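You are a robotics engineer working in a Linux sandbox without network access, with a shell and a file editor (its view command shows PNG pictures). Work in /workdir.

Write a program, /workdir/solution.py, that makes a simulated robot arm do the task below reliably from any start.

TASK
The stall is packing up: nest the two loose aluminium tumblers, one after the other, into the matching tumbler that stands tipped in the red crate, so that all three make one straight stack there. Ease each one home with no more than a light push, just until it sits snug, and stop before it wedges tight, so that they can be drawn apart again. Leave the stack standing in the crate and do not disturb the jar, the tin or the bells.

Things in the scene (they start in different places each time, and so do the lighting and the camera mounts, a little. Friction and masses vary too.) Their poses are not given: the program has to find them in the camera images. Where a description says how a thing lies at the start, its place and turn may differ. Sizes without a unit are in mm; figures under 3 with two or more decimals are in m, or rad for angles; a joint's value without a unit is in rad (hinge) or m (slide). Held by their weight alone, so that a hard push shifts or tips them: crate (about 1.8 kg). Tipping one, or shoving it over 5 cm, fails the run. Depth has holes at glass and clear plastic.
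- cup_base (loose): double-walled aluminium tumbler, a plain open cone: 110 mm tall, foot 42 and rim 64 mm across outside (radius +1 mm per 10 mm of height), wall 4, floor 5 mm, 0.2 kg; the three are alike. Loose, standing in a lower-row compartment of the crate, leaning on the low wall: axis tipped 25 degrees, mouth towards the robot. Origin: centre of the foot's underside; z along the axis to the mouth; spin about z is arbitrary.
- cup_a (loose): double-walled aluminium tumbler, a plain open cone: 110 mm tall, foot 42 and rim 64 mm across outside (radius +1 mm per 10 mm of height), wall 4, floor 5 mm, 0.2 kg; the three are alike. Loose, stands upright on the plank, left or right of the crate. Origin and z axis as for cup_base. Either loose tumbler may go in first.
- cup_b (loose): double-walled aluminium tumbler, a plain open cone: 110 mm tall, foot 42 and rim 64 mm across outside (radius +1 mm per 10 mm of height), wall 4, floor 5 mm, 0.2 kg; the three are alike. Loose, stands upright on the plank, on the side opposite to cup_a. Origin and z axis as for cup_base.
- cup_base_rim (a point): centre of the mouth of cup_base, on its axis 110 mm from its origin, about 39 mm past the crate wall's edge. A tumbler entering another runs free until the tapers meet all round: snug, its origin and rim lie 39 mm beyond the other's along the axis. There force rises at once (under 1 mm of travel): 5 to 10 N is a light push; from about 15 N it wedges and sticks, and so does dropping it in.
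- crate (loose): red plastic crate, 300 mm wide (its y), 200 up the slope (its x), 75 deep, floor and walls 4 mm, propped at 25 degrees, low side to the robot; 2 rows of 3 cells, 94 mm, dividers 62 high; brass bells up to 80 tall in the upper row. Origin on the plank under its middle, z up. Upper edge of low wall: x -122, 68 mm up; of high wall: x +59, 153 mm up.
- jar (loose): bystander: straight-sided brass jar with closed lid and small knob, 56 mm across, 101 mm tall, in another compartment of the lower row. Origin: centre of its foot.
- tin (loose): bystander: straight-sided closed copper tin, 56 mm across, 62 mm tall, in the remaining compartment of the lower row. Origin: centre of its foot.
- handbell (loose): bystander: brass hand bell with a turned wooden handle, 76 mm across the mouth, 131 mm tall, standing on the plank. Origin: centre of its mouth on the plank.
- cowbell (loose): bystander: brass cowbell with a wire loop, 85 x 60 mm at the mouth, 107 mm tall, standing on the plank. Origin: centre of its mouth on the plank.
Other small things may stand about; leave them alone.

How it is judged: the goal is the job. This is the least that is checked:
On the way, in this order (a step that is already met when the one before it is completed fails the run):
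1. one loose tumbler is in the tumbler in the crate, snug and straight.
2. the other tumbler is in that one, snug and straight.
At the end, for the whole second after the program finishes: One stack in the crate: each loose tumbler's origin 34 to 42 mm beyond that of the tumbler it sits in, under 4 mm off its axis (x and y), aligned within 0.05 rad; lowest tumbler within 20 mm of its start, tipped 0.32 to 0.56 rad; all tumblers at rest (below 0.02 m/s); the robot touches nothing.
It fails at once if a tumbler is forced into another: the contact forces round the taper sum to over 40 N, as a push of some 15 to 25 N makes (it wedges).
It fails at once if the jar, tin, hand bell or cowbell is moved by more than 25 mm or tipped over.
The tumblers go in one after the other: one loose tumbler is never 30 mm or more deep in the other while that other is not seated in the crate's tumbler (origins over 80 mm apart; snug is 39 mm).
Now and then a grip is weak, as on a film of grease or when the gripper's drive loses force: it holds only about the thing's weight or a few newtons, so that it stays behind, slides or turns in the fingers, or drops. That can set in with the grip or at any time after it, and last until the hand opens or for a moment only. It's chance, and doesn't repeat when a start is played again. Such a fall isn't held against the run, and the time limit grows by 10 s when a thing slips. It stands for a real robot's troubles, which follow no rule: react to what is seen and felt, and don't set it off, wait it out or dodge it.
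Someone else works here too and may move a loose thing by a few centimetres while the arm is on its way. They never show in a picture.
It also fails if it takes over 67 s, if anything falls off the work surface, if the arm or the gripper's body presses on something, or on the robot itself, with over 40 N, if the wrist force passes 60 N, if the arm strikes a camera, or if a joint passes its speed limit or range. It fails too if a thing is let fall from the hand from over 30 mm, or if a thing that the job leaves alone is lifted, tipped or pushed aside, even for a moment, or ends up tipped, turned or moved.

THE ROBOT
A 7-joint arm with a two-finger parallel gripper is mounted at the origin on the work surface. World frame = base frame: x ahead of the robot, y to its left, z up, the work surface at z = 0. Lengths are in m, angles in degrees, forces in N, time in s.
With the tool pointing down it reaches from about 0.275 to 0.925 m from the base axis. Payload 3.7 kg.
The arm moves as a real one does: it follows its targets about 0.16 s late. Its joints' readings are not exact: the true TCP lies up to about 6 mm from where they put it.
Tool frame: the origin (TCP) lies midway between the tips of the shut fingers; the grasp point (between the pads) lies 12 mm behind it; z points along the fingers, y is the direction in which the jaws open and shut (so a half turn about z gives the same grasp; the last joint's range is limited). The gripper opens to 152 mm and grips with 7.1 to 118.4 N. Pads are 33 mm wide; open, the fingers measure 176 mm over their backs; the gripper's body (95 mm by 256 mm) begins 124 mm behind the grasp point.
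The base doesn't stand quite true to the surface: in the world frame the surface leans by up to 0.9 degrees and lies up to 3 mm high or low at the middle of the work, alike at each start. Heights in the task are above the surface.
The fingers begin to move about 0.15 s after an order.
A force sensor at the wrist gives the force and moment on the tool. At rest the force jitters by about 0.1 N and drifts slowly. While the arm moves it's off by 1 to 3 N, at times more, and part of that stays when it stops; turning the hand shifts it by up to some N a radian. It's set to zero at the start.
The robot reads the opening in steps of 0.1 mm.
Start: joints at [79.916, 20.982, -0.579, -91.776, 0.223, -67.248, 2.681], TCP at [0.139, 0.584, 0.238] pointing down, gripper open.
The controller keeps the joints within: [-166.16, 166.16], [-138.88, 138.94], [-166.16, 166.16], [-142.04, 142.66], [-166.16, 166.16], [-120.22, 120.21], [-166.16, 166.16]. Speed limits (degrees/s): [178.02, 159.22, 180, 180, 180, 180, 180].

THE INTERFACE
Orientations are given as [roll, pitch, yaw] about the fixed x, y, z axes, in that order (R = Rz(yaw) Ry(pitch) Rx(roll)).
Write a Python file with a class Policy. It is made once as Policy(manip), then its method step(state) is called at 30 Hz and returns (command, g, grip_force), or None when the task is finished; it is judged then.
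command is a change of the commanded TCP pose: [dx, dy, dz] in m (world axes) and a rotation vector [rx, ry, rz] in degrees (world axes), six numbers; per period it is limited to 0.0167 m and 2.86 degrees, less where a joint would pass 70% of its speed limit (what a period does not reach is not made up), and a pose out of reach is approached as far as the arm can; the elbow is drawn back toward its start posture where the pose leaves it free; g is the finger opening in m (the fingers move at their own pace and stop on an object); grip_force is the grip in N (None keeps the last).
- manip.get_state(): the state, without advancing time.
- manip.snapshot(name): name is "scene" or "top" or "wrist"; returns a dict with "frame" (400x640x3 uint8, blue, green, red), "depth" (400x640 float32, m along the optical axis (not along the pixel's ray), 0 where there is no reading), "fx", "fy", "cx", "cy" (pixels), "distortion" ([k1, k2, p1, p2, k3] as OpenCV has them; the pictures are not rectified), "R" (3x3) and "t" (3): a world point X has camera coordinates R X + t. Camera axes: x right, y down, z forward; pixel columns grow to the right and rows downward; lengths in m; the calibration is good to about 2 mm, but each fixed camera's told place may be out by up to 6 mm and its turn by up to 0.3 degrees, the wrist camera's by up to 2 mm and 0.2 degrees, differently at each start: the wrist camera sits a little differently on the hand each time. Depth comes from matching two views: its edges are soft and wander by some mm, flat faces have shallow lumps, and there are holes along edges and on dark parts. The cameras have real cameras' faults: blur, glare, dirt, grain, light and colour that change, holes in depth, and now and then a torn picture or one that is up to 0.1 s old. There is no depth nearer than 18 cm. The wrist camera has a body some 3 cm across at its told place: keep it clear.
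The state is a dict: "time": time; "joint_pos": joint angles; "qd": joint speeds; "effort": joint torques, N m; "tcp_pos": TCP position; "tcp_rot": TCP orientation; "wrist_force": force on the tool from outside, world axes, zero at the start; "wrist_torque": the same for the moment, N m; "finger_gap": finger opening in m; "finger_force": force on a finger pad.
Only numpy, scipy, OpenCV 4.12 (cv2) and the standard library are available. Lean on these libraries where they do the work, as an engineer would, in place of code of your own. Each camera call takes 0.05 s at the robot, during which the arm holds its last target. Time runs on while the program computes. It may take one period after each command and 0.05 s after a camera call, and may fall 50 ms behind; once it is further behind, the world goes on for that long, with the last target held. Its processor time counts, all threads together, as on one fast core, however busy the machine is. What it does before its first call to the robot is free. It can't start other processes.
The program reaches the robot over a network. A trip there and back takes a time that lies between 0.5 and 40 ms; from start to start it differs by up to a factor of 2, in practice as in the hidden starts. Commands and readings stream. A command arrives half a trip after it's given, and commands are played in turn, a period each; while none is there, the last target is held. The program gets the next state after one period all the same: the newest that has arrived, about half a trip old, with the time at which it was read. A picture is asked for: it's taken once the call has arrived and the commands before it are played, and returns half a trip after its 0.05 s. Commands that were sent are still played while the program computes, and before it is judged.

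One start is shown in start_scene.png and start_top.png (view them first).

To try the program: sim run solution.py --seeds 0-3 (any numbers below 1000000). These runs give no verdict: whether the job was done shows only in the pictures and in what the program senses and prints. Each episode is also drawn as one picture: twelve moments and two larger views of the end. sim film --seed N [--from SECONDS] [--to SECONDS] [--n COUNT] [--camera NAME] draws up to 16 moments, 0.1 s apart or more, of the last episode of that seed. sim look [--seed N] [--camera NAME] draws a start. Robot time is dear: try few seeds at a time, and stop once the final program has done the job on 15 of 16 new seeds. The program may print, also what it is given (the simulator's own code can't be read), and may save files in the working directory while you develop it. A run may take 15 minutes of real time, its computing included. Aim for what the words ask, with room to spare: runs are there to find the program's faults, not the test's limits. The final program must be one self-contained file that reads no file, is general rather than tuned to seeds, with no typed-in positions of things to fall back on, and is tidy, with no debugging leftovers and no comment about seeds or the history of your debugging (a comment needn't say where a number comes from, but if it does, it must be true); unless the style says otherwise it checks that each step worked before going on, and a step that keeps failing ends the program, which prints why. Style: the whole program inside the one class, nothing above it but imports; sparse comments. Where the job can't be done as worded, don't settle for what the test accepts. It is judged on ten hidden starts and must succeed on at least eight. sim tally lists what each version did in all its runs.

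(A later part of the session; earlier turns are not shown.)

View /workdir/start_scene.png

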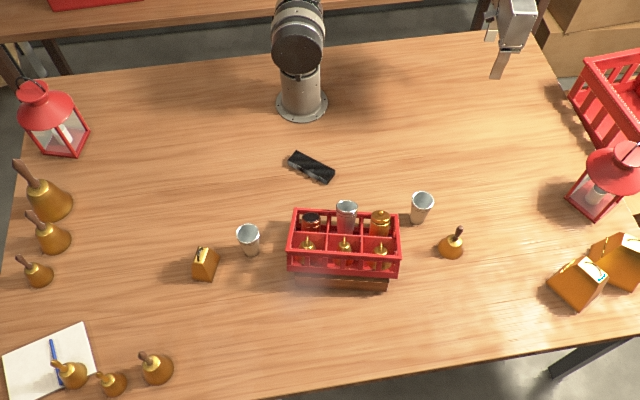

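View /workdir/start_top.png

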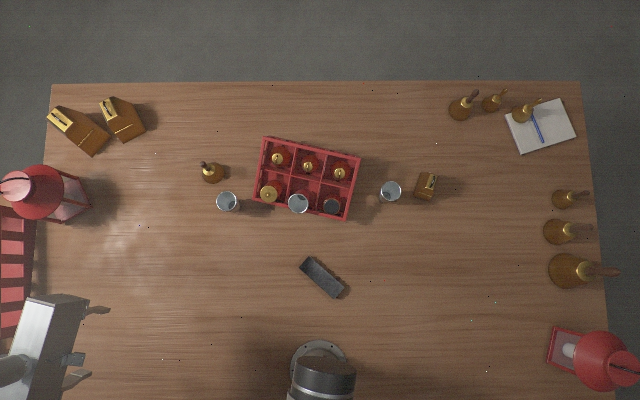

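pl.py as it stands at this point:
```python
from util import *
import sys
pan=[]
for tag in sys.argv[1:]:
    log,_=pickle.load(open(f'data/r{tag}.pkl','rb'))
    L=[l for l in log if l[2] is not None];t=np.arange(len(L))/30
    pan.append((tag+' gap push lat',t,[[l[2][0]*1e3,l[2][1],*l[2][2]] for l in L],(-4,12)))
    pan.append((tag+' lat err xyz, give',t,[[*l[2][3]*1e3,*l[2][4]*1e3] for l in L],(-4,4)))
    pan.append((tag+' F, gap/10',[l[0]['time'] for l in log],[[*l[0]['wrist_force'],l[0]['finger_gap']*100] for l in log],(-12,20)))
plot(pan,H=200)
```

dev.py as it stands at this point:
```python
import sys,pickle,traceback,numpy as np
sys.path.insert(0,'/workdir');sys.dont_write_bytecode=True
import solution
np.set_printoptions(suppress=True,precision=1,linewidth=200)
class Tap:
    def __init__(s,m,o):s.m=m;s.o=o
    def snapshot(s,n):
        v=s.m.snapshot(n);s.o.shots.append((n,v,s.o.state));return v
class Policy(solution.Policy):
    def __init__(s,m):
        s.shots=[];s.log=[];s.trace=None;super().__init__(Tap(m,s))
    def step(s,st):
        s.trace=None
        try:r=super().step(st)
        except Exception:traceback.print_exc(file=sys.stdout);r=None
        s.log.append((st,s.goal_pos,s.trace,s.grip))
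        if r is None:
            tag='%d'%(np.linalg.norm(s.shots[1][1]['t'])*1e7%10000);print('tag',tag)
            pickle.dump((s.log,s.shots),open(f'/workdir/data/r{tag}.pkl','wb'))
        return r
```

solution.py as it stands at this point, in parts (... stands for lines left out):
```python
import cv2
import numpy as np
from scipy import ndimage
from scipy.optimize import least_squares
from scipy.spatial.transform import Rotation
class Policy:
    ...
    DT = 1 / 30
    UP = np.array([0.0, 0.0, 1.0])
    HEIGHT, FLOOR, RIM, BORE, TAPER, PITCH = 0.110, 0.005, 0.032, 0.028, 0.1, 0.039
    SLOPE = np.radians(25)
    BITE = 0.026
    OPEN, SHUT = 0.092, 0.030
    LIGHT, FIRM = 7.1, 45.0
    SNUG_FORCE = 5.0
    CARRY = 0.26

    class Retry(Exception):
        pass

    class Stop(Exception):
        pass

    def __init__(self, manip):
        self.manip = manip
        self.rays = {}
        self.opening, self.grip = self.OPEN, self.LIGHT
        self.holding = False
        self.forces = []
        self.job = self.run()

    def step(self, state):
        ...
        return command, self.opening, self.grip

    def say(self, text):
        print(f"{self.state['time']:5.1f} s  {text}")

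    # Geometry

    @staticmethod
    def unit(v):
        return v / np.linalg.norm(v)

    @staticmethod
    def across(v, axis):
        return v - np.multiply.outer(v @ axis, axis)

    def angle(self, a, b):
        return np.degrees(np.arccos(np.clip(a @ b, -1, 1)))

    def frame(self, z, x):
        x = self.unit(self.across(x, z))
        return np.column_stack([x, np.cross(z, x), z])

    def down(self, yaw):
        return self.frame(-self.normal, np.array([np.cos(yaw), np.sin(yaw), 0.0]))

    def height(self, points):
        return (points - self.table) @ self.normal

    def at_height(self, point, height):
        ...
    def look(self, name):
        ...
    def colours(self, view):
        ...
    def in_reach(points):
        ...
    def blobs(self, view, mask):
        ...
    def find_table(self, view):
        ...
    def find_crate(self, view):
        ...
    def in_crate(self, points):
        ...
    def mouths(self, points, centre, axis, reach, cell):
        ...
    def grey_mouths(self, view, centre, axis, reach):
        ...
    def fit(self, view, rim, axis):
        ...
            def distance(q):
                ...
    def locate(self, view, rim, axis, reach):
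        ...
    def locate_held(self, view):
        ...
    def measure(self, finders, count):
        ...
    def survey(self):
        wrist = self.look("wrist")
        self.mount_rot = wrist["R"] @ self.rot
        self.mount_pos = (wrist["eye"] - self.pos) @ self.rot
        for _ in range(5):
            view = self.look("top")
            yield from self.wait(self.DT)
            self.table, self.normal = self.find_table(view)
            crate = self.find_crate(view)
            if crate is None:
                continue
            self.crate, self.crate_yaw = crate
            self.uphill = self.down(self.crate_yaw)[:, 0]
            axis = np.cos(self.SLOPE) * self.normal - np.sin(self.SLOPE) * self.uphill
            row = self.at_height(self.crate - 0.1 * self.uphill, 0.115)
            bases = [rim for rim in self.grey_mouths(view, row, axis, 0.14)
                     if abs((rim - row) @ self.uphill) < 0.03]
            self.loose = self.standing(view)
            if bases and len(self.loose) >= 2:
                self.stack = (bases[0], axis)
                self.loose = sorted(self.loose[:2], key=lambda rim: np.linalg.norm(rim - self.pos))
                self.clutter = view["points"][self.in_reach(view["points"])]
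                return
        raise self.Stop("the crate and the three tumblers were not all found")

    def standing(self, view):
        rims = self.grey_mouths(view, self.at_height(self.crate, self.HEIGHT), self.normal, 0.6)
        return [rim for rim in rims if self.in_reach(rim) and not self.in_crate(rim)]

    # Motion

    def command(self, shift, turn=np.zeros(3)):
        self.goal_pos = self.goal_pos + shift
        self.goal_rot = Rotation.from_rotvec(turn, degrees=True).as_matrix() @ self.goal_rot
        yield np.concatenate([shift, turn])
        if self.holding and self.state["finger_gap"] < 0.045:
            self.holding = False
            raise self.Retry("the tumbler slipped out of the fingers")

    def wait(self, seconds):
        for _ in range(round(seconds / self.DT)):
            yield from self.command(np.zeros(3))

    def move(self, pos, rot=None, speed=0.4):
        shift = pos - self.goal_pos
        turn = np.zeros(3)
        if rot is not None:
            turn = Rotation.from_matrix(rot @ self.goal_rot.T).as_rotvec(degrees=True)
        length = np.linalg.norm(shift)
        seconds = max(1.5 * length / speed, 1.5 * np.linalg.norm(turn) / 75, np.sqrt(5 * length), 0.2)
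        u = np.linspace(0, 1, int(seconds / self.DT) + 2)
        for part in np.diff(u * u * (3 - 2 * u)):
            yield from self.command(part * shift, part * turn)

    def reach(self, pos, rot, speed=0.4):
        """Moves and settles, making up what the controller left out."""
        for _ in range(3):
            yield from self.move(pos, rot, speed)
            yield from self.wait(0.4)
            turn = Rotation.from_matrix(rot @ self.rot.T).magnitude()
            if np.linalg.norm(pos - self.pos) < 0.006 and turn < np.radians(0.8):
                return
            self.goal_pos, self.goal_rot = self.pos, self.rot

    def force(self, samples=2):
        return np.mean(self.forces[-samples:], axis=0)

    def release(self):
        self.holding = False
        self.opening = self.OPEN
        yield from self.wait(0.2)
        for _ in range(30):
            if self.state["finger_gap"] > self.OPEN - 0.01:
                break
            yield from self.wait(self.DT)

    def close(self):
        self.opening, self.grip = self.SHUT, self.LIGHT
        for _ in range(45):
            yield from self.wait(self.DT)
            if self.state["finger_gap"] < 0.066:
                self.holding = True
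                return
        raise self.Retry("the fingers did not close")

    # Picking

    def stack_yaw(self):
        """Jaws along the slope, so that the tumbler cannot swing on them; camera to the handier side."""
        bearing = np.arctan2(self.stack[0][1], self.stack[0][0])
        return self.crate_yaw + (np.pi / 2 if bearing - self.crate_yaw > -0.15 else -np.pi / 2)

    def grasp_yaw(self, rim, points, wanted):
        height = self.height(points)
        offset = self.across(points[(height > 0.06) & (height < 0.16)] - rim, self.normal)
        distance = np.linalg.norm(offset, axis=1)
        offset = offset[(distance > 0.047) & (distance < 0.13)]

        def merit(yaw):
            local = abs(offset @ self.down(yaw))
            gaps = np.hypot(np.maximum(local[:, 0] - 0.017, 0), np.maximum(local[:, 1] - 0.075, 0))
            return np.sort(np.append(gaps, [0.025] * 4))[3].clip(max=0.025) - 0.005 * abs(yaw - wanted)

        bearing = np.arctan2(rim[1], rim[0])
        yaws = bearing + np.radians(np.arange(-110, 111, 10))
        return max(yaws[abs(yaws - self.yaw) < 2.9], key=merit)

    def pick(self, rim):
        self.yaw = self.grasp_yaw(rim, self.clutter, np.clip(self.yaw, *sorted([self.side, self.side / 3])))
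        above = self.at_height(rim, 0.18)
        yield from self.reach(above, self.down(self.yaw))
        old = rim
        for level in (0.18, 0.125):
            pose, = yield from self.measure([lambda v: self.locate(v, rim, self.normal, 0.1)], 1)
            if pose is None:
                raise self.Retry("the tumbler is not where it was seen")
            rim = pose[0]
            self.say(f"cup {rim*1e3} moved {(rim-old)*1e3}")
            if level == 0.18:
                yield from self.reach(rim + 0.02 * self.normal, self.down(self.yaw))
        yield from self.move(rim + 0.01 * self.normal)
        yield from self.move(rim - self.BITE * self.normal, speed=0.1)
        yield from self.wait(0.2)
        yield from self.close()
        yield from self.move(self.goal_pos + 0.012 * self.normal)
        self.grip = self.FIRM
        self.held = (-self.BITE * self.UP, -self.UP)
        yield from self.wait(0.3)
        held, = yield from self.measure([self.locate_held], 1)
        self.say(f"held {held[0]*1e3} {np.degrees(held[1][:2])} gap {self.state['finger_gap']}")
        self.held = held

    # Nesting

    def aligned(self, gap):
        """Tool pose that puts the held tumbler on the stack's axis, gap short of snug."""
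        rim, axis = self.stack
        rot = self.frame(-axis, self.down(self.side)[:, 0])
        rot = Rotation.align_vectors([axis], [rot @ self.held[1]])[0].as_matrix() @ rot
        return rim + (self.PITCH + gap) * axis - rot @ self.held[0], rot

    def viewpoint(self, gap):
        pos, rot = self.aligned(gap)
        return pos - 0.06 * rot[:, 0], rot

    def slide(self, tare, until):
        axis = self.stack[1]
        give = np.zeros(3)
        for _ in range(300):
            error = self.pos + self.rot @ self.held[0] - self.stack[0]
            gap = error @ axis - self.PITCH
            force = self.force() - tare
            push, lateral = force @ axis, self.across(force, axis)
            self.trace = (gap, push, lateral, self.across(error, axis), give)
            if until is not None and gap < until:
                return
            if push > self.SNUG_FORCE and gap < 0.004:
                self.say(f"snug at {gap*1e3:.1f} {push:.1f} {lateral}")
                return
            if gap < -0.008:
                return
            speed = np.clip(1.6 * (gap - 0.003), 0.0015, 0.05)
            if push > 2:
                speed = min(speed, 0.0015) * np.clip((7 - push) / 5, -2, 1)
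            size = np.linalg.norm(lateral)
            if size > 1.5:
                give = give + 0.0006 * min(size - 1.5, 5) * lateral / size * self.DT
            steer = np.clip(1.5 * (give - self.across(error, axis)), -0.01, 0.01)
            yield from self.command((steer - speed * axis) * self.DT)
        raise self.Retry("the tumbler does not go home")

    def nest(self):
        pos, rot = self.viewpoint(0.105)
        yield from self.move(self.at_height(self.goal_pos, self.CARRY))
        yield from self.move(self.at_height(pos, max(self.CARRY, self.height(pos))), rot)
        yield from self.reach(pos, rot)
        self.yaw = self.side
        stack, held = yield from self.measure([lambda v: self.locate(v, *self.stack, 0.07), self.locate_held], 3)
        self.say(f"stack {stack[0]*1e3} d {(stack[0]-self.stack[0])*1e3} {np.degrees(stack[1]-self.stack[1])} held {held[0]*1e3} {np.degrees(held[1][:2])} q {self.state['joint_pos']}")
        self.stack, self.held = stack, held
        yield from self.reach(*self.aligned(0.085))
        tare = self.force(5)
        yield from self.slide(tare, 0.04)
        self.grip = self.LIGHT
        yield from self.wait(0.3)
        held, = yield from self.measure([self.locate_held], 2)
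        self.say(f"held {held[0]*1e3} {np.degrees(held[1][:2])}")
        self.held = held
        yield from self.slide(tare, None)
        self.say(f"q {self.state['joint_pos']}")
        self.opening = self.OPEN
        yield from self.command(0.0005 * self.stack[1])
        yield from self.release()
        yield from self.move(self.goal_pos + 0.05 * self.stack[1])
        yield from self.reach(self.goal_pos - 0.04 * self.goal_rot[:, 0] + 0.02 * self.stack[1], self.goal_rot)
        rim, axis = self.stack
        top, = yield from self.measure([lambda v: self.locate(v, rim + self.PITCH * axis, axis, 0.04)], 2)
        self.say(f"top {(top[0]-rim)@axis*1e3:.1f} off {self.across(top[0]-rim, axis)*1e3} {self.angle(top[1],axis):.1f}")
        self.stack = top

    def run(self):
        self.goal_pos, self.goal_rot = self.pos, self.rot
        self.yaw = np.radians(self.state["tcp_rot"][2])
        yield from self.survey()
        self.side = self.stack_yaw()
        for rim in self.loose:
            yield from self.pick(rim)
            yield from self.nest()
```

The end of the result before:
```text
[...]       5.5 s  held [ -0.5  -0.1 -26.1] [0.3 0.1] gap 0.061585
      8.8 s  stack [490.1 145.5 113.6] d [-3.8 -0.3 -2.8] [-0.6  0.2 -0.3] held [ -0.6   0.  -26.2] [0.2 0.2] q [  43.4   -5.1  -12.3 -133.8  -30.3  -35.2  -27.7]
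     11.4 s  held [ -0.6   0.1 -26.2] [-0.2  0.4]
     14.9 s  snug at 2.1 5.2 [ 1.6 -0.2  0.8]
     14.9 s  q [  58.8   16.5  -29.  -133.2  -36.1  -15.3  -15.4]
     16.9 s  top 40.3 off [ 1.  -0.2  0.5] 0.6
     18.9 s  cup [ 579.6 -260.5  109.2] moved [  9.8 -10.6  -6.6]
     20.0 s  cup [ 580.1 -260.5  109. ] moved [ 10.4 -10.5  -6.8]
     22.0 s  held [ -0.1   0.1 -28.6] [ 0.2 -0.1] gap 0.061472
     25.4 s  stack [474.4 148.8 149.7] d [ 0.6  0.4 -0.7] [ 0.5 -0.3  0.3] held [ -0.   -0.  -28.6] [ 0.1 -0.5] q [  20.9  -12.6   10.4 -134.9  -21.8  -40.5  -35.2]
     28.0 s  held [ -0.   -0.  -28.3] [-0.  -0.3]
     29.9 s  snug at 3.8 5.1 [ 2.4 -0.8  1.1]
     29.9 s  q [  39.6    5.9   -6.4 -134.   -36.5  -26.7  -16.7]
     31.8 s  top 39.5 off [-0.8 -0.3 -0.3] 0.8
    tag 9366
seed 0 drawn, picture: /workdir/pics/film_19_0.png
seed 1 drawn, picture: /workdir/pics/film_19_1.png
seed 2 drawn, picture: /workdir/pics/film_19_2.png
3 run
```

```bash
cd /workdir; python3 pl.py 8786 939 9366
```

View /workdir/m.png

View /workdir/pics/film_19_2.png

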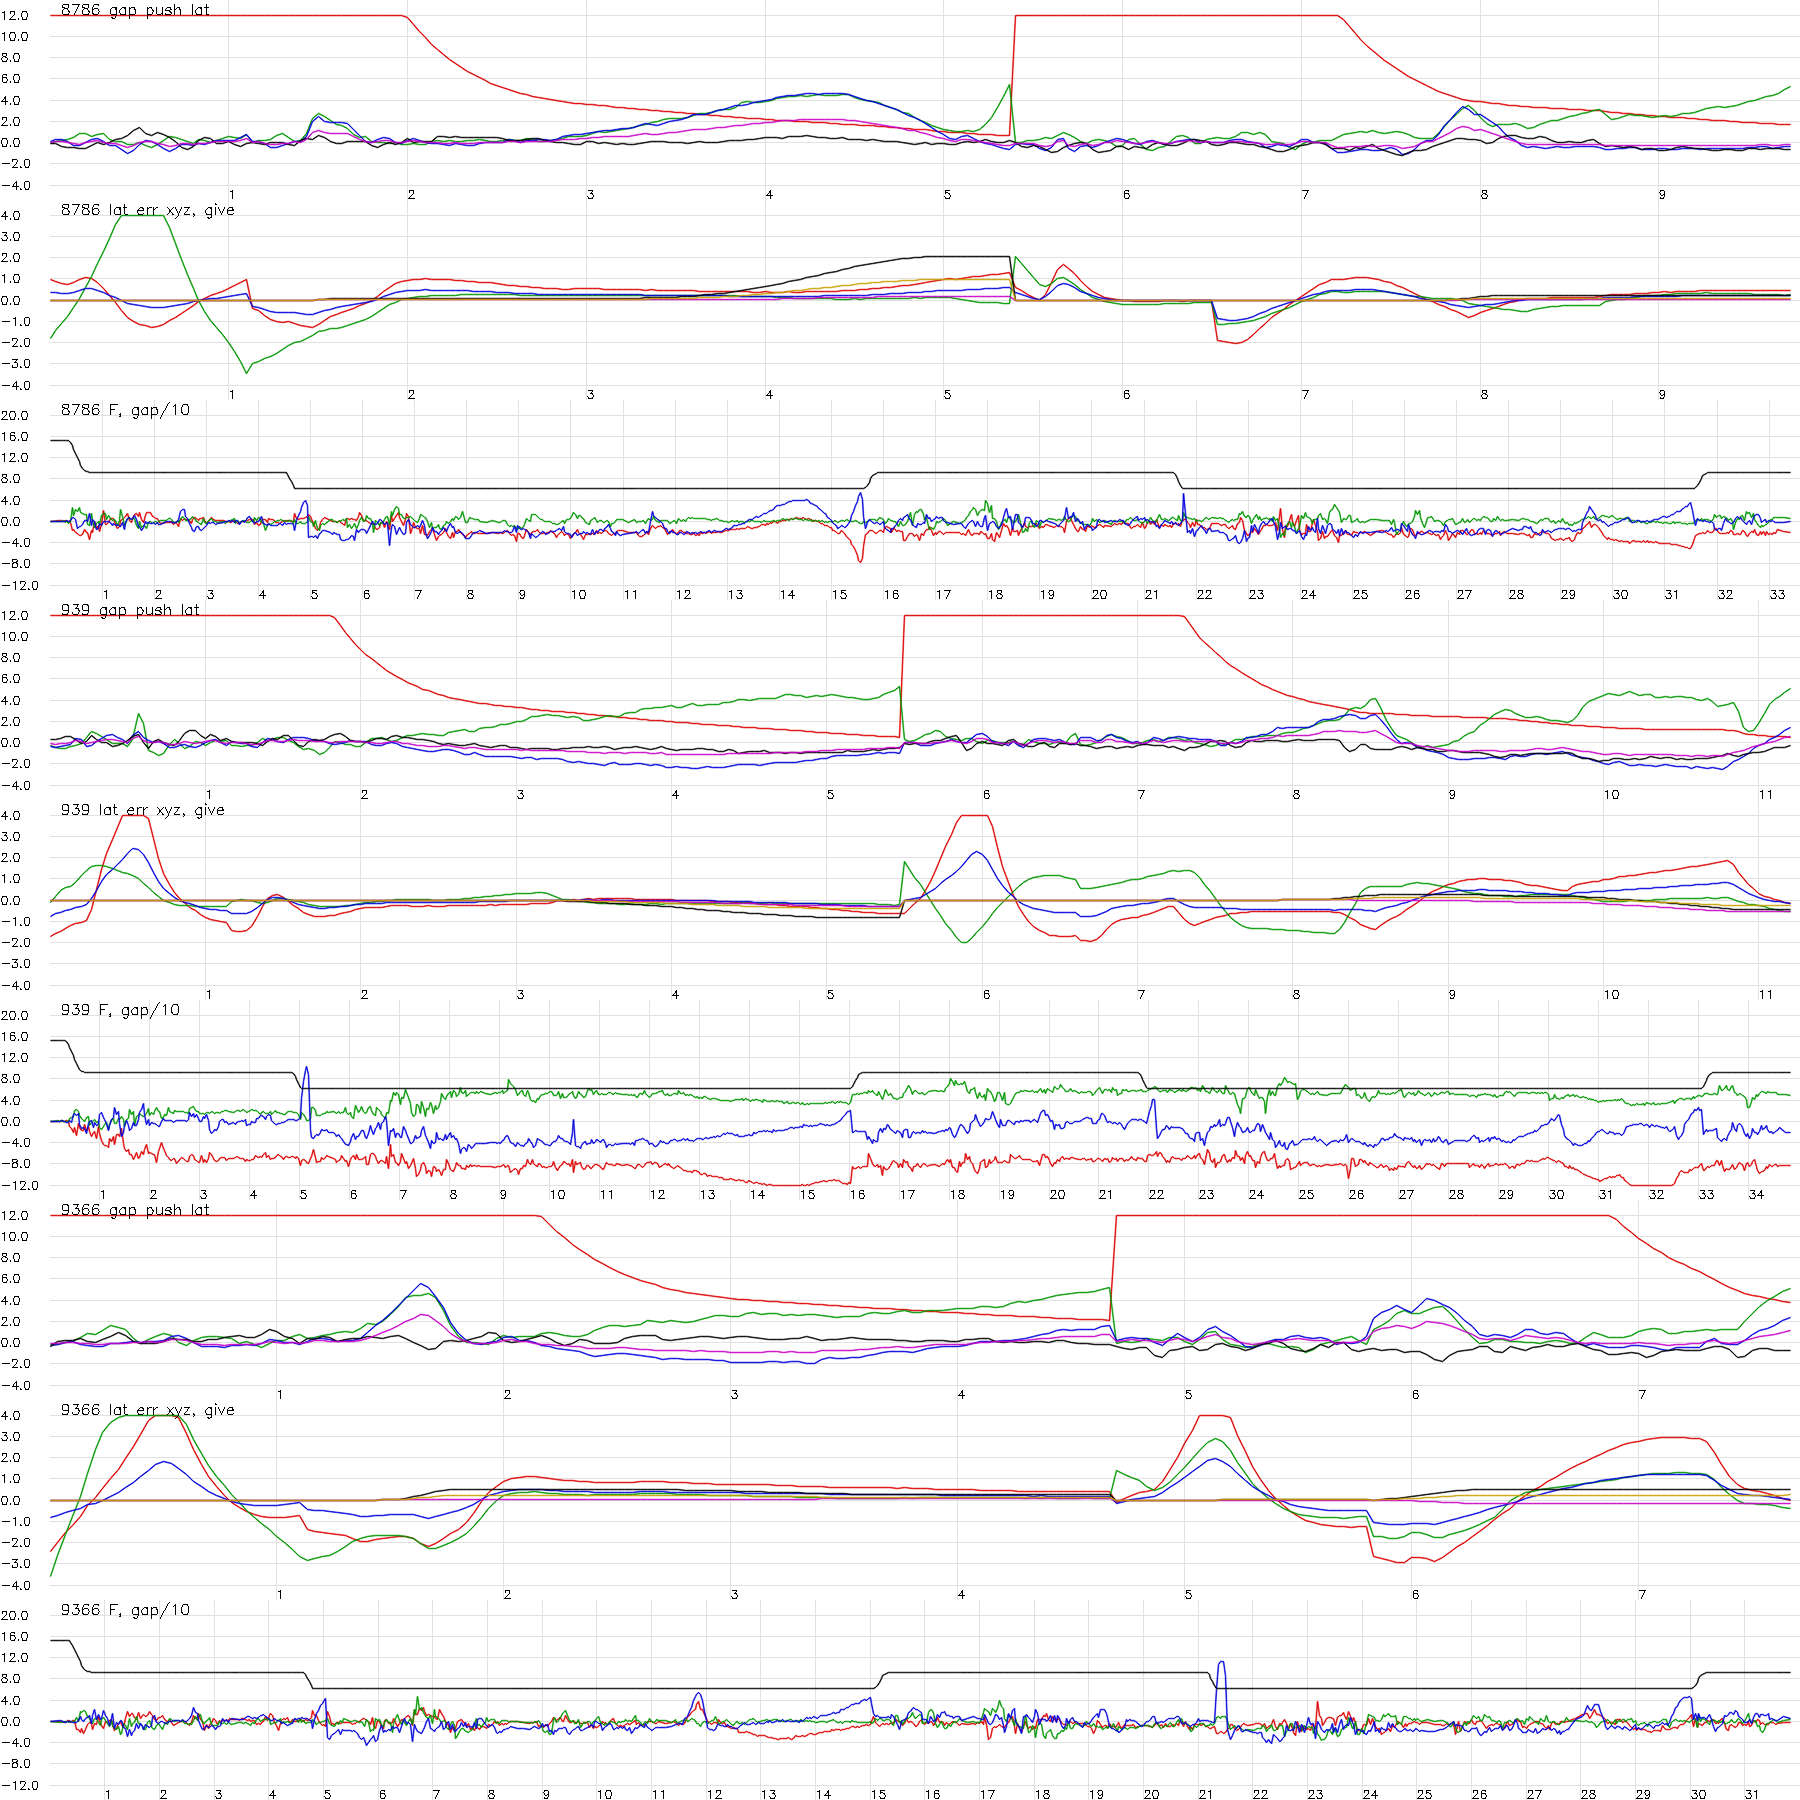

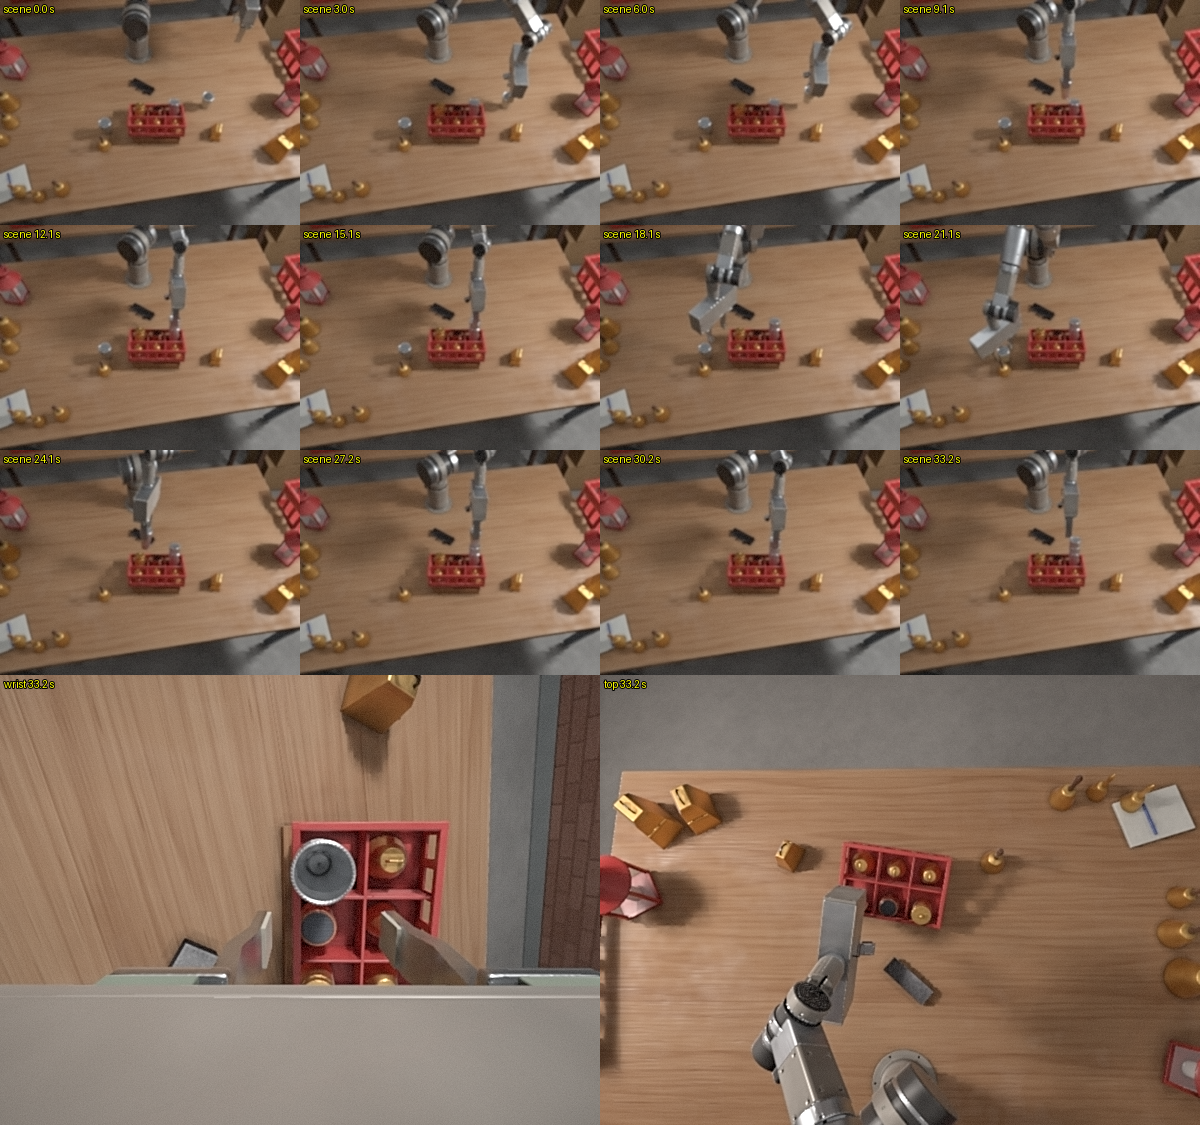

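```bash
cd /workdir; python3 - <<'E'
s=open('solution.py').read()
i=s.index('    def standing(self, view):')
s=s[:i]+'''    def standing(self, view):
        rims = self.grey_mouths(view, self.at_height(self.crate, self.HEIGHT), self.normal, 0.7)
        return [(rim, self.normal) for rim in rims if self.in_reach(rim) and not self.in_crate(rim)]

    def lying(self, view):
        """Tumblers on their sides on the plank."""
        points, grey = view["points"], self.colours(view)[1]
        height = self.height(points)
        table = np.median(grey[abs(height) < 0.015])
        mask = (height > 0.028) & (height < 0.14) & (grey > table + 0.02) & self.in_reach(points)
        poses = [self.fit_lying(blob) for blob in self.blobs(view, mask)]
        return [pose for pose in poses if pose]

    def fit_lying(self, points):
        if not 0.045 < np.percentile(self.height(points), 95) < 0.075:
            return None
        points = points[::len(points) // 600 + 1]
        middle = self.at_height(points.mean(axis=0), self.RIM - self.TAPER * self.HEIGHT / 2)
        long_way = np.linalg.svd((points - middle)[:, :2], full_matrices=False)[2][0]

        def pose(q):
            basis = self.down(q[0])
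            axis = self.unit(basis[:, 0] + self.TAPER * self.normal)
            ends = np.percentile((points - middle) @ axis, [1, 99])
            rim = middle + q[1] * basis[:, 1] + (ends.mean() + self.HEIGHT / 2) * axis
            return self.at_height(rim, self.RIM + q[2]), axis, np.ptp(ends)

        def distance(q):
            rim, axis, _ = pose(q)
            radius = np.linalg.norm(self.across(points - rim, axis), axis=1)
            return radius - self.RIM - self.TAPER * ((points - rim) @ axis)

        heading = np.arctan2(long_way[1], long_way[0])
        best = min((least_squares(distance, [yaw, 0, 0], loss="cauchy", f_scale=0.002, x_scale=[20, 1, 1],
                                  ftol=1e-3, max_nfev=15) for yaw in (heading, heading + np.pi)),
                   key=lambda result: result.cost)
        rim, axis, length = pose(best.x)
        good = abs(length - self.HEIGHT) < 0.025 and np.median(abs(best.fun)) < 0.003
        return (rim, axis) if good else None

    # Motion

    def command(self, shift, turn=np.zeros(3)):
        self.goal_pos = self.goal_pos + shift
        self.goal_rot = Rotation.from_rotvec(turn, degrees=True).as_matrix() @ self.goal_rot
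        yield np.concatenate([shift, turn])
        if self.holding and self.state["finger_gap"] < 0.045:
            self.holding = False
            raise self.Retry("the tumbler is not in the fingers")

    def wait(self, seconds):
        for _ in range(round(seconds / self.DT)):
            yield from self.command(np.zeros(3))

    def move(self, pos, rot=None, speed=0.4, guard=np.inf):
        shift = pos - self.goal_pos
        turn = np.zeros(3)
        if rot is not None:
            turn = Rotation.from_matrix(rot @ self.goal_rot.T).as_rotvec(degrees=True)
        length = np.linalg.norm(shift)
        seconds = max(1.5 * length / speed, 1.5 * np.linalg.norm(turn) / 75, np.sqrt(5 * length), 0.1)
        u = np.linspace(0, 1, int(seconds / self.DT) + 2)
        tare = self.force(5)
        for part in np.diff(u * u * (3 - 2 * u)):
            yield from self.command(part * shift, part * turn)
            if np.linalg.norm(self.force() - tare) > guard:
                yield from self.command(-0.015 * self.unit(shift))
                raise self.Retry("the fingers met something")

    def reach(self, pos, rot):
        """Moves and settles, making up what the controller left out."""
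        for _ in range(3):
            yield from self.move(pos, rot)
            yield from self.wait(0.4)
            turn = Rotation.from_matrix(rot @ self.rot.T).magnitude()
            if np.linalg.norm(pos - self.pos) < 0.007 and turn < np.radians(1.2):
                return
            self.goal_pos, self.goal_rot = self.pos, self.rot
        raise self.Retry("a pose is out of reach")

    def travel(self, pos, rot):
        """Goes to a pose over the top of everything on the plank."""
        level = self.CARRY if self.holding else self.CLEAR
        if self.height(self.goal_pos) < level - 0.005:
            yield from self.move(self.at_height(self.goal_pos, level))
        over = self.at_height(pos, max(level, self.height(pos)))
        start, end = self.yaw(self.goal_rot), self.yaw(rot)
        middle = (self.goal_pos + over) / 2
        # Keep off the robot's base, and never turn the wrist through the back of its range.
        if abs(end - start) > 2.8 or np.hypot(*middle[:2]) < 0.33:
            middle[:2] *= max(1, 0.42 / np.hypot(*middle[:2]))
            yield from self.move(middle, self.down((start + end) / 2))
        if self.height(pos) < level - 0.001:
            yield from self.move(over, rot)
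        yield from self.reach(pos, rot)

    def force(self, samples=2):
        return np.mean(self.forces[-samples:], axis=0)

    def release(self):
        self.holding = False
        self.opening = self.OPEN
        for _ in range(30):
            yield from self.wait(self.DT)
            if self.state["finger_gap"] > self.OPEN - 0.01:
                return

    def close(self):
        self.opening, self.grip = self.SHUT, self.LIGHT
        for _ in range(45):
            yield from self.wait(self.DT)
            if self.state["finger_gap"] < 0.068:
                self.holding = True
                self.held = (-self.BITE * self.UP, -self.UP)
                return
        raise self.Retry("the fingers did not close on the tumbler")

    def check_held(self, count):
        held, = yield from self.measure([self.locate_held], count)
        if held is None:
            raise self.Retry("the tumbler cannot be seen in the fingers")
        self.held = held

    # Picking

    def grasp_yaw(self, rim, points):
        """The hand's yaw that keeps the fingers clear of points, with the least turning."""
        height = self.height(points)
        offset = self.across(points[(height > 0.06) & (height < 0.16)] - rim, self.normal)
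        distance = np.linalg.norm(offset, axis=1)
        offset = offset[(distance > 0.047) & (distance < 0.13)]
        now = self.yaw(self.goal_rot)

        def merit(yaw):
            local = abs(offset @ self.down(yaw))
            gaps = np.hypot(np.maximum(local[:, 0] - 0.017, 0), np.maximum(local[:, 1] - 0.07, 0))
            room = np.sort(np.append(gaps, [0.025] * 4))[3]
            return room - 0.002 * abs(yaw - now) - 0.0015 * abs(yaw - self.side)

        yaws = self.yaw_to(rim) + np.radians(np.arange(-110, 111, 10))
        return max(np.append(yaws, np.clip(now, yaws[0], yaws[-1])), key=merit)

    def sight(self, rim):
        pose, = yield from self.measure([lambda view: self.locate(view, rim, self.normal, 0.1)], 1)
        if pose is None:
            raise self.Retry("no tumbler stands where one was seen")
        return pose[0]

    def pick(self, rim):
        clutter = self.clutter[np.linalg.norm(self.across(self.clutter - rim, self.normal), axis=1) > 0.047]
        yield from self.travel(self.at_height(rim, self.CLEAR), self.down(self.grasp_yaw(rim, clutter)))
        rim = yield from self.sight(rim)
        rot = self.down(self.grasp_yaw(rim, np.vstack([clutter, self.view["points"][::3]])))
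        if abs(self.yaw(rot) - self.yaw(self.goal_rot)) > 0.3:
            yield from self.move(self.at_height(rim, self.CLEAR), rot)
        for _ in range(3):
            for _ in range(3):
                yield from self.reach(rim + 0.02 * self.normal, rot)
                before, rim = rim, (yield from self.sight(rim))
                if np.linalg.norm(rim - before) < 0.006:
                    break
            yield from self.move(rim - self.BITE * self.normal, speed=0.08, guard=10)
            yield from self.wait(0.2)
            if (yield from self.lift()):
                return
            self.say("the grip is weak; gripping again")
            yield from self.release()
        raise self.Retry("the tumbler keeps slipping")

    def lift(self):
        """Grips, lifts a little and tells whether the tumbler came along; if not it is left standing."""
        start = self.goal_pos
        try:
            yield from self.close()
            yield from self.move(start + 0.012 * self.normal)
            self.grip = self.FIRM
            yield from self.wait(0.3)
            yield from self.check_held(1)
            self.say(f"DBG held {self.held[0]*1e3} {np.degrees(self.held[1][:2])} {self.state['finger_force']:.1f}")
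            if -self.held[0][2] > self.BITE - 0.006 and self.state["finger_force"] > self.FIRM / 2:
                return True
            yield from self.set_down()
        except self.Retry:
            yield from self.release()
        return False

    def set_down(self):
        """Stands the held tumbler on the plank below it and returns its rim."""
        rim, axis = self.held
        rot = Rotation.align_vectors([self.normal], [self.goal_rot @ axis])[0].as_matrix() @ self.goal_rot
        spot = self.at_height(self.goal_pos + self.goal_rot @ rim, self.HEIGHT)
        if self.angle(axis, -self.UP) > 3:
            yield from self.reach(spot + 0.008 * self.normal - rot @ rim, rot)
        self.grip = self.LIGHT
        yield from self.wait(0.2)
        tare = self.force(5)
        while (self.force() - tare) @ self.normal < 2.5:
            gap = self.height(self.pos + self.rot @ rim) - self.HEIGHT
            if gap < -0.008:
                break
            yield from self.command(-np.clip(2 * gap, 0.012, 0.15) * self.DT * self.normal)
        yield from self.release()
        return spot

    def stand_up(self, rim, axis):
        """Pinches a fallen tumbler lightly by the rim and raises it, so that it swings upright."""
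        for _ in range(3):
            heading = self.yaw_to(axis)
            yaw = min(heading + np.pi * np.arange(-1, 2), key=lambda y: abs(y - self.yaw_to(rim)))
            rot = self.down(yaw)
            yield from self.travel(self.at_height(rim - 0.03 * axis - 0.02 * rot[:, 0], self.CLEAR), rot)
            poses = []
            for _ in range(2):
                pose, = yield from self.measure([lambda view: min(
                    self.lying(view), key=lambda p: np.linalg.norm(p[0] - rim), default=None)], 1)
                if pose is None:
                    raise self.Retry("no tumbler lies where one was seen")
                poses.append(pose)
                yield from self.wait(0.2)
            settled = np.linalg.norm(poses[0][0] - pose[0]) < 0.004 and self.angle(axis, pose[1]) < 30
            rim, axis = pose
            if settled:
                break
        ahead = self.unit(self.across(axis, self.normal))
        rot = self.frame(-self.normal, ahead * np.sign(ahead @ rot[:, 0]))
        self.say(f"DBG lying {rim*1e3} {axis*100}")
        yield from self.move(self.at_height(rim, 0.15), rot)
        yield from self.reach(self.at_height(rim, 0.075), rot)
        yield from self.move(rim - 0.02 * self.normal, speed=0.08, guard=10)
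        yield from self.wait(0.2)
        yield from self.close()
        foot = self.at_height(rim - self.HEIGHT * ahead, self.height(self.goal_pos))
        u = np.linspace(0, 1, 50)
        for swing in np.pi / 2 * u * u * (3 - 2 * u):
            point = foot + self.HEIGHT * np.cos(swing) * ahead + 0.092 * np.sin(swing) * self.normal
            yield from self.command(point - self.goal_pos)
        yield from self.wait(0.5)
        yield from self.check_held(1)
        self.say(f"DBG held {self.held[0]*1e3} {np.degrees(self.held[1][:2])}")
        rim = yield from self.set_down()
        yield from self.move(self.goal_pos - 0.04 * self.goal_rot[:, 2])
        return rim

    def search(self):
        """Looks for loose tumblers with the fixed cameras, if need be with the arm out of their way."""
        yield from self.wait(0.7)
        for _ in range(2):
            for name in ("top", "scene", "top"):
                view = self.look(name)
                yield from self.wait(self.DT)
                self.loose = self.lying(view) + self.standing(view)
                if self.loose:
                    return
            bearing = 1.2 if self.pos[1] > 0 else -1.2
            aside = np.array([0.5 * np.cos(bearing), 0.5 * np.sin(bearing), 0.3])
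            yield from self.travel(aside, self.down(np.clip(self.yaw(self.goal_rot), bearing - 1.5, bearing + 1.5)))
        raise self.Stop("no loose tumbler can be found on the plank")

    # Nesting

    def facing(self, axis):
        return self.frame(-axis, self.down(self.side)[:, 0])

    def aligned(self, gap):
        """Tool pose that puts the held tumbler on the stack's axis, gap short of snug."""
        rim, axis = self.stack
        rot = self.facing(axis)
        rot = Rotation.align_vectors([axis], [rot @ self.held[1]])[0].as_matrix() @ rot
        return rim + (self.PITCH + gap) * axis - rot @ self.held[0], rot

    def offset(self, pos, rot):
        """Travel left to snug, and how far the held tumbler's lower half is off the stack's axis."""
        rim, axis = self.stack
        error = pos + rot @ (self.held[0] - 0.07 * self.held[1]) - rim
        return error @ axis + 0.07 - self.PITCH, self.across(error, axis)

    def slide(self, tare, until=-0.004):
        """Feeds the tumbler along the axis, yielding to side forces; False if it sticks on the way."""
        axis = self.stack[1]
        give, trim = np.zeros(3), np.zeros(3)
        speed = stuck = 0.0
        for _ in range(round(9 / self.DT)):
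            gap, error = self.offset(self.pos, self.rot)
            force = self.force() - tare
            push, lateral = force @ axis, self.across(force, axis)
            rub = np.linalg.norm(lateral)
            self.trace = (gap, push, lateral, error, give) # DBG
            if gap < until or (gap < 0.004 and push > self.SNUG_FORCE + min(rub, 2.5)):
                self.say(f"DBG slid {gap*1e3:.1f} {push:.1f} {lateral}")
                return True
            stuck = stuck + self.DT if push > 5 and gap > 0.004 else 0
            if stuck > 0.8:
                return False
            speed = min(np.clip(1.5 * (gap - 0.002), self.CREEP, 0.04), speed + 0.1 * self.DT)
            if push > 3:
                speed = min(speed, self.CREEP if gap < 0.004 else 0.004) * np.clip((9.5 - push) / 5, -1, 1)
            if rub > 1:
                give = np.clip(give + 0.0006 * min(rub - 1, 4) * lateral / rub * self.DT, -0.004, 0.004)
            trim += 0.4 * (give - error) * self.DT
            wanted = give + trim + 0.4 * (give - error)
            steer = np.clip(8 * (wanted - self.offset(self.goal_pos, self.goal_rot)[1]), -0.015, 0.015)
            yield from self.command((steer - speed * axis) * self.DT)
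        return False

    def line_up(self):
        """Sees the stack past the held tumbler and both in the same pictures, then moves over it."""
        for _ in range(3):
            pos, rot = self.aligned(self.HOVER)
            pos = pos - 0.06 * rot[:, 0]
            far = np.linalg.norm(pos - self.goal_pos) > 0.09
            yield from (self.travel if far else self.reach)(pos, rot)
            stack, held = yield from self.measure(
                [lambda view: self.locate(view, *self.stack, 0.08), self.locate_held], 3)
            if held is None:
                raise self.Retry("the tumbler cannot be seen in the fingers")
            turned, self.held = self.angle(held[1], self.held[1]), held
            if stack is None:
                continue
            self.say(f"DBG stack {stack[0]*1e3} d {(stack[0]-self.stack[0])*1e3} {np.degrees(stack[1]-self.stack[1])} held {held[0]*1e3} {np.degrees(held[1][:2])} q {self.state['joint_pos']}")
            moved, self.stack = np.linalg.norm(stack[0] - self.stack[0]), stack
            if turned < 5 and moved < 0.02:
                yield from self.reach(*self.aligned(self.HOVER))
                return
        raise self.Stop("the stack in the crate cannot be located")

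    def insert(self):
        # The light grip is a fuse: the tumbler slides in it before a push can wedge it.
        self.grip = self.LIGHT
        yield from self.wait(0.2)
        tare = self.force(6)
        if not (yield from self.slide(tare, 0.04)):
            return False
        for _ in range(2):
            yield from self.wait(0.25)
            yield from self.check_held(2)
            self.say(f"DBG held {self.held[0]*1e3} {np.degrees(self.held[1][:2])}")
            gap = self.offset(self.goal_pos, self.goal_rot)[0]
            if gap > 0.01 and self.angle(self.goal_rot @ self.held[1], self.stack[1]) > 1.5:
                yield from self.reach(*self.aligned(gap))
            if (yield from self.slide(tare)):
                return True
        return False

    def nest(self):
        for _ in range(3):
            yield from self.line_up()
            self.over_stack = True
            if (yield from self.insert()):
                self.opening = self.OPEN
                yield from self.command(0.0005 * self.stack[1])
                yield from self.release()
                return
            self.say("the tumbler sticks on the way in; lining up again")
            yield from self.withdraw()
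        raise self.Stop("the tumbler does not go home")

    def withdraw(self):
        gap = self.offset(self.goal_pos, self.goal_rot)[0]
        self.grip = self.FIRM
        yield from self.move(self.goal_pos + (self.HOVER - gap) * self.stack[1], speed=0.1)

    def inspect(self):
        """Backs the empty hand off the stack and returns the pose of its top tumbler."""
        rim, axis = self.stack
        rot = self.facing(axis)
        rise = max(0.085 - (self.goal_pos - rim) @ axis, 0)
        yield from self.move(self.goal_pos + rise * axis)
        yield from self.reach(self.goal_pos - 0.045 * rot[:, 0], rot)

        def top(view):
            poses = (self.locate(view, rim + up * axis, axis, 0.05) for up in (self.PITCH, 0, 0.075))
            return next(filter(None, poses), None)

        pose, = yield from self.measure([top], 3)
        if pose is None:
            raise self.Stop("the top of the stack cannot be made out")
        return pose

    def confirm(self):
        """Counts the tumbler if it sits snug; takes hold of it again if it stands proud."""
        rim, axis = yield from self.inspect()
        self.over_stack = False
        rise = (rim - self.stack[0]) @ self.stack[1]
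        self.say(f"DBG top {rise*1e3:.1f} off {self.across(rim-self.stack[0], axis)*1e3} {self.angle(self.stack[1],axis):.1f}")
        if rise < self.PITCH / 2:
            raise self.Retry("the tumbler is not in the stack")
        if rise < self.PITCH + 0.003:
            self.stack = (rim, axis)
            self.nested += 1
            self.say(f"tumbler {self.nested} is nested, {1000 * rise:.1f} mm beyond the one below")
            return
        self.over_stack = True
        yield from self.reach(rim + 0.02 * axis, self.facing(axis))
        yield from self.move(rim - self.BITE * axis, speed=0.06, guard=10)
        yield from self.wait(0.3)
        yield from self.close()
        yield from self.wait(0.2)
        yield from self.check_held(2)
        if (yield from self.slide(self.force(5) - 2 * self.normal)):
            yield from self.release()
        else:
            yield from self.withdraw()
        raise self.Retry(f"the tumbler stood {1000 * (rise - self.PITCH):.0f} mm proud")

    # The job

    def advance(self):
        if not self.holding and not self.over_stack:
            yield from self.release()
            if not self.loose:
                yield from self.move(self.at_height(self.goal_pos, max(self.CLEAR, self.height(self.goal_pos))))
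                yield from self.search()
            rim, axis = self.loose.pop(0)
            if self.angle(axis, self.normal) > 45:
                rim = yield from self.stand_up(rim, axis)
            yield from self.pick(rim)
        if self.holding:
            if self.over_stack:
                yield from self.withdraw()
            yield from self.nest()
        yield from self.release()
        yield from self.confirm()

    def run(self):
        self.goal_pos, self.goal_rot = self.pos, self.rot
        setbacks = 0
        try:
            yield from self.survey()
            # Jaws along the slope, so that the tumbler cannot swing on them; camera to the handier side.
            left = self.yaw_to(self.stack[0]) - self.crate_yaw > -0.15
            self.side = self.crate_yaw + (np.pi / 2 if left else -np.pi / 2)
            while self.nested < 2:
                try:
                    yield from self.advance()
                except self.Retry as reason:
                    setbacks += 1
                    if setbacks > 5:
                        raise self.Stop(f"too many setbacks; the last: {reason}")
                    self.say(f"setback: {reason}")
            self.say("done: the three tumblers make one stack")
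        except self.Stop as reason:
            self.say(f"giving up: {reason}")
'''
s=s.replace('''    CARRY = 0.26
''','''    CREEP = 0.0017
    HOVER, CLEAR, CARRY = 0.1, 0.2, 0.265
''').replace("self.holding = False\n        self.forces","self.holding = self.over_stack = False\n        self.nested = 0\n        self.forces")
s=s.replace("key=lambda rim: np.linalg.norm(rim - self.pos))","key=lambda pose: np.linalg.norm(pose[0] - self.pos))")
s=s.replace('''    def down(self, yaw):''','''    @staticmethod
    def yaw_to(v):
        return np.arctan2(v[1], v[0])

    def yaw(self, rot):
        return self.yaw_to(rot[:, 0])

    def down(self, yaw):''')
open('solution.py','w').write(s)
E
sim run dev.py --seeds 3-8
```

```text
seed 3: ran (36.53 s)
  peaks (forces smoothed over 0.04 s; joint_speed as a share of its limit): {'wrist_N': 6.99, 'joint_speed': 0.38}; upsets: ['cup_a was moved 25 mm at 1.4 s']
  printed:
      5.8 s  DBG held [ -0.3  -0.5 -25.6] [ 0.  -0.2] 44.8
     10.0 s  DBG stack [527.6 -99.9 115.4] d [-3.6  3.  -4.2] [-0.  -0.5  0.1] held [ -0.4  -0.6 -25.5] [-0.2 -0.4] q [  10.6   -0.1  -21.8 -126.8   -4.6  -28.7  -82.8]
     13.0 s  DBG slid 39.0 0.2 [-0.   0.1 -0. ]
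     13.5 s  DBG held [ -0.4  -0.4 -25.4] [-0.4  0.1]
     15.9 s  DBG slid 2.2 5.7 [ 0.4 -0.4  0.2]
     18.1 s  DBG top 39.5 off [-0.1 -0.2 -0. ] 0.9
     18.1 s  tumbler 1 is nested, 39.5 mm beyond the one below
     23.3 s  DBG held [  0.1  -0.6 -27.2] [-0.3 -0.7] 45.0
     26.4 s  DBG stack [511.4 -95.4 150.7] d [-0.6  0.1 -0.8] [-1.  -0.3 -0.4] held [  0.   -0.7 -27.3] [-0.4 -0.9] q [  -9.7   -7.    -1.7 -127.4   -4.2  -36.3  -83.8]
     29.5 s  DBG slid 39.0 0.6 [ 0.2 -0.1  0.1]
     30.0 s  DBG held [ -0.   -0.6 -27.3] [-0.4 -0.7]
     33.0 s  DBG slid 1.3 7.1 [-1.8  0.4 -0.9]
     35.2 s  DBG top 39.7 off [ 0.4 -0.   0.2] 0.9
     35.2 s  tumbler 2 is nested, 39.7 mm beyond the one below
     35.2 s  done: the three tumblers make one stack
    tag 329
seed 4: ran (36.76 s, 0.12 s of it while the program computed)
  peaks (forces smoothed over 0.04 s; joint_speed as a share of its limit): {'wrist_N': 9.59, 'joint_speed': 0.56}
  printed:
      5.4 s  DBG held [ -0.   -0.3 -25.1] [-0.6 -0.4] 45.1
      8.9 s  DBG stack [556.   25.3 112. ] d [-0.  -2.3 -0.2] [-0.5  0.7 -0.3] held [  0.1  -0.4 -25.3] [-0.6 -0.6] q [  32.     1.6  -19.  -128.6  -25.3  -31.6  -38.6]
     12.0 s  DBG slid 38.9 0.9 [ 1.5 -0.5  0.8]
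     12.5 s  DBG held [  0.1  -0.4 -23.2] [-1.8  1.7]
     15.8 s  DBG slid 1.7 6.2 [-0.9 -0.4 -0.3]
     18.0 s  DBG top 40.5 off [ 0.1 -1.3  0.3] 0.7
     18.0 s  tumbler 1 is nested, 40.5 mm beyond the one below
     23.4 s  DBG held [ -0.1  -0.3 -24.7] [ 0.1 -0.4] 45.3
     26.7 s  DBG stack [539.6  30.6 147.9] d [-0.3  0.1 -1. ] [-0.5 -0.6 -0.1] held [  0.   -0.5 -24.4] [ 0.2 -0.6] q [   3.6   -7.8   10.6 -131.4  -21.7  -37.7  -41.8]
     29.7 s  DBG slid 39.0 -0.1 [0.3 0.1 0.1]
     30.2 s  DBG held [ -0.1  -0.4 -24.3] [ 0.1 -0.3]
     33.2 s  DBG slid 1.1 6.5 [-1.3  0.1 -0.6]
     35.4 s  DBG top 40.4 off [-0. -0.  0.] 0.9
     35.4 s  tumbler 2 is nested, 40.4 mm beyond the one below
     35.4 s  done: the three tumblers make one stack
    tag 4156
seed 5: ran (37.67 s)
  peaks (forces smoothed over 0.04 s; joint_speed as a share of its limit): {'wrist_N': 9.95, 'joint_speed': 0.43}
  printed:
      6.0 s  DBG held [ -0.9   0.1 -26.3] [0.  0.1] 44.9
      9.4 s  DBG stack [546.1  91.7 114.4] d [-0.9  0.8 10.6] [-0.6 -0.1 -0.3] held [ -0.8   0.2 -26.4] [0.  0.3] q [  25.3    1.8  -16.5 -127.8   -4.2  -25.6  -82. ]
     12.5 s  DBG slid 39.2 0.1 [ 0.3 -0.1  0.1]
     13.0 s  DBG held [ -0.7   0.2 -26.2] [0.1 0.5]
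     16.3 s  DBG slid 0.6 6.2 [-0.6 -0.7 -0.3]
     18.6 s  DBG top 39.5 off [-0.1 -0.2 -0.1] 0.3
     18.6 s  tumbler 1 is nested, 39.5 mm beyond the one below
     23.6 s  DBG held [ -0.4   0.2 -27.1] [-0.1 -0.1] 45.1
     26.8 s  DBG stack [529.4  91.7 150.1] d [0.3 0.9 0.1] [0.1 0.1 0.1] held [ -0.6   0.1 -27.2] [-0.3 -0.1] q [   5.8   -7.3    3.4 -129.2   -4.5  -33.   -81.8]
     29.8 s  DBG slid 39.3 0.3 [-0.3  0.3 -0.1]
     30.3 s  DBG held [ -0.5   0.3 -27.1] [-0.   0.4]
     34.1 s  DBG slid -0.4 6.1 [-0.5 -0.7 -0.2]
     36.3 s  DBG top 38.5 off [ 0.1 -0.5  0. ] 0.1
     36.3 s  tumbler 2 is nested, 38.5 mm beyond the one below
     36.3 s  done: the three tumblers make one stack
    tag 6155
seed 6: ran (37.49 s)
  peaks (forces smoothed over 0.04 s; joint_speed as a share of its limit): {'wrist_N': 6.96, 'joint_speed': 0.36}
  printed:
      6.4 s  DBG held [ -0.2  -0.2 -25. ] [0.  0.1] 44.8
     10.4 s  DBG stack [490.1   7.5 116.8] d [-3.9 -0.7  6.2] [-0.4 -0.4 -0.2] held [ -0.2   0.1 -25. ] [-0.1  0.2] q [  21.4   -4.5  -23.1 -131.    -1.3  -28.   -93.1]
     13.5 s  DBG slid 39.3 -0.0 [-0.7  0.  -0.3]
     14.0 s  DBG held [ -0.1   0.1 -24.9] [0.2 0.5]
     17.2 s  DBG slid 0.8 6.3 [-0.   0.4 -0. ]
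     19.5 s  DBG top 40.0 off [0.3 0.5 0.2] 0.5
     19.5 s  tumbler 1 is nested, 40.0 mm beyond the one below
     24.2 s  DBG held [ -0.8   0.3 -27.4] [0.2 0.4] 44.9
     27.2 s  DBG stack [473.1   7.3 152.6] d [-0.4 -0.2 -0.6] [-0.6  0.3 -0.3] held [ -1.    0.2 -27.5] [0.  0.2] q [  -1.   -12.3   -4.4 -131.     4.3  -36.2 -100.7]
     30.2 s  DBG slid 39.3 0.0 [-0.8 -0.  -0.4]
     30.7 s  DBG held [ -0.8   0.2 -27.1] [0.2 0.3]
     33.9 s  DBG slid 0.8 6.0 [ 0.  -0.2 -0. ]
     36.2 s  DBG top 39.9 off [-0.1 -0.  -0.1] 0.7
     36.2 s  tumbler 2 is nested, 39.9 mm beyond the one below
     36.2 s  done: the three tumblers make one stack
    tag 3001
seed 7: ran (37.43 s)
  peaks (forces smoothed over 0.04 s; joint_speed as a share of its limit): {'wrist_N': 8.36, 'joint_speed': 0.39}
  printed:
      5.2 s  DBG held [ -0.2  -0.3 -25.4] [0.3 0.5] 44.9
      9.4 s  DBG stack [499.  -35.1 114.6] d [-0.8  3.7 -0. ] [0.1 0.7 0. ] held [ -0.2  -0.5 -25.6] [0.2 0.4] q [  25.1   -3.6  -30.4 -130.2   -3.8  -27.2  -87.7]
     12.5 s  DBG slid 39.1 -0.2 [-0.4 -0.1 -0.2]
     13.0 s  DBG held [ -0.1  -0.5 -25.6] [0.1 0.8]
     16.2 s  DBG slid 1.0 7.4 [-2.   0.  -0.9]
     18.4 s  DBG top 39.6 off [-0.2 -0.2 -0.1] 0.4
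     18.4 s  tumbler 1 is nested, 39.6 mm beyond the one below
     24.5 s  DBG held [  0.7  -0.6 -28.4] [ 0.2 -0.4] 44.9
     27.8 s  DBG stack [482.3 -33.1 149.6] d [ 0.3  0.1 -0.8] [0.2 0.1 0.1] held [  0.7  -0.4 -28.5] [ 0.3 -0.3] q [  -6.9  -11.7   -1.  -131.5    0.9  -35.3  -93.6]
     30.8 s  DBG slid 39.0 0.3 [ 0.1 -0.5  0.1]
     31.3 s  DBG held [  0.7  -0.4 -28.5] [0. 0.]
     33.9 s  DBG slid 1.9 7.3 [-1.8  0.6 -0.9]
     36.1 s  DBG top 40.3 off [-0.4  0.2 -0.2] 0.7
     36.1 s  tumbler 2 is nested, 40.3 mm beyond the one below
     36.1 s  done: the three tumblers make one stack
    tag 8136
seed 8: ran (39.42 s)
  peaks (forces smoothed over 0.04 s; joint_speed as a share of its limit): {'wrist_N': 7.91, 'joint_speed': 0.41}; upsets: ['cup_a was moved 16 mm at 22.3 s']
  printed:
      5.9 s  DBG held [ -0.5  -1.1 -26.3] [ 0.2 -0.8] 44.9
     10.7 s  DBG stack [531.6 108.8 114.7] d [-3.1  7.5  0.1] [-0.2  0.2 -0.1] held [ -0.4  -0.8 -26.5] [ 0.3 -0.5] q [  34.4   -1.7  -11.9 -129.7   -5.2  -26.6   97. ]
     13.7 s  DBG slid 38.9 -0.5 [-0.3  0.5 -0.1]
     14.2 s  DBG held [ -0.2  -0.8 -26.3] [ 0.5 -0.5]
     17.5 s  DBG slid 0.5 6.6 [-0.9 -1.1 -0.5]
     19.8 s  DBG top 39.2 off [ 0.5 -1.5 -0. ] 0.7
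     19.8 s  tumbler 1 is nested, 39.2 mm beyond the one below
     25.9 s  DBG held [  1.3  -0.8 -26.2] [ 0.2 -0.8] 44.8
     29.2 s  DBG stack [516.6 102.9 150.4] d [-0.2  0.8 -0. ] [-0.2  0.3 -0.1] held [  1.2  -0.7 -26.2] [ 0.1 -0.7] q [  16.7   -8.9    5.8 -130.2   -1.6  -33.6   94. ]
     32.2 s  DBG slid 38.9 0.3 [ 0.2 -0.1  0.1]
     32.7 s  DBG held [  1.4  -0.6 -26.2] [ 0.3 -0.7]
     35.9 s  DBG slid 0.6 6.7 [ 1.1 -0.3  0.4]
     38.1 s  DBG top 39.1 off [ 0.  -0.4 -0.1] 0.4
     38.1 s  tumbler 2 is nested, 39.1 mm beyond the one below
     38.1 s  done: the three tumblers make one stack
    tag 4272
seed 3 drawn, picture: /workdir/pics/film_25_3.png
seed 4 drawn, picture: /workdir/pics/film_25_4.png
seed 5 drawn, picture: /workdir/pics/film_25_5.png
seed 6 drawn, picture: /workdir/pics/film_25_6.png
seed 7 drawn, picture: /workdir/pics/film_25_7.png
seed 8 drawn, picture: /workdir/pics/film_25_8.png
6 run
```

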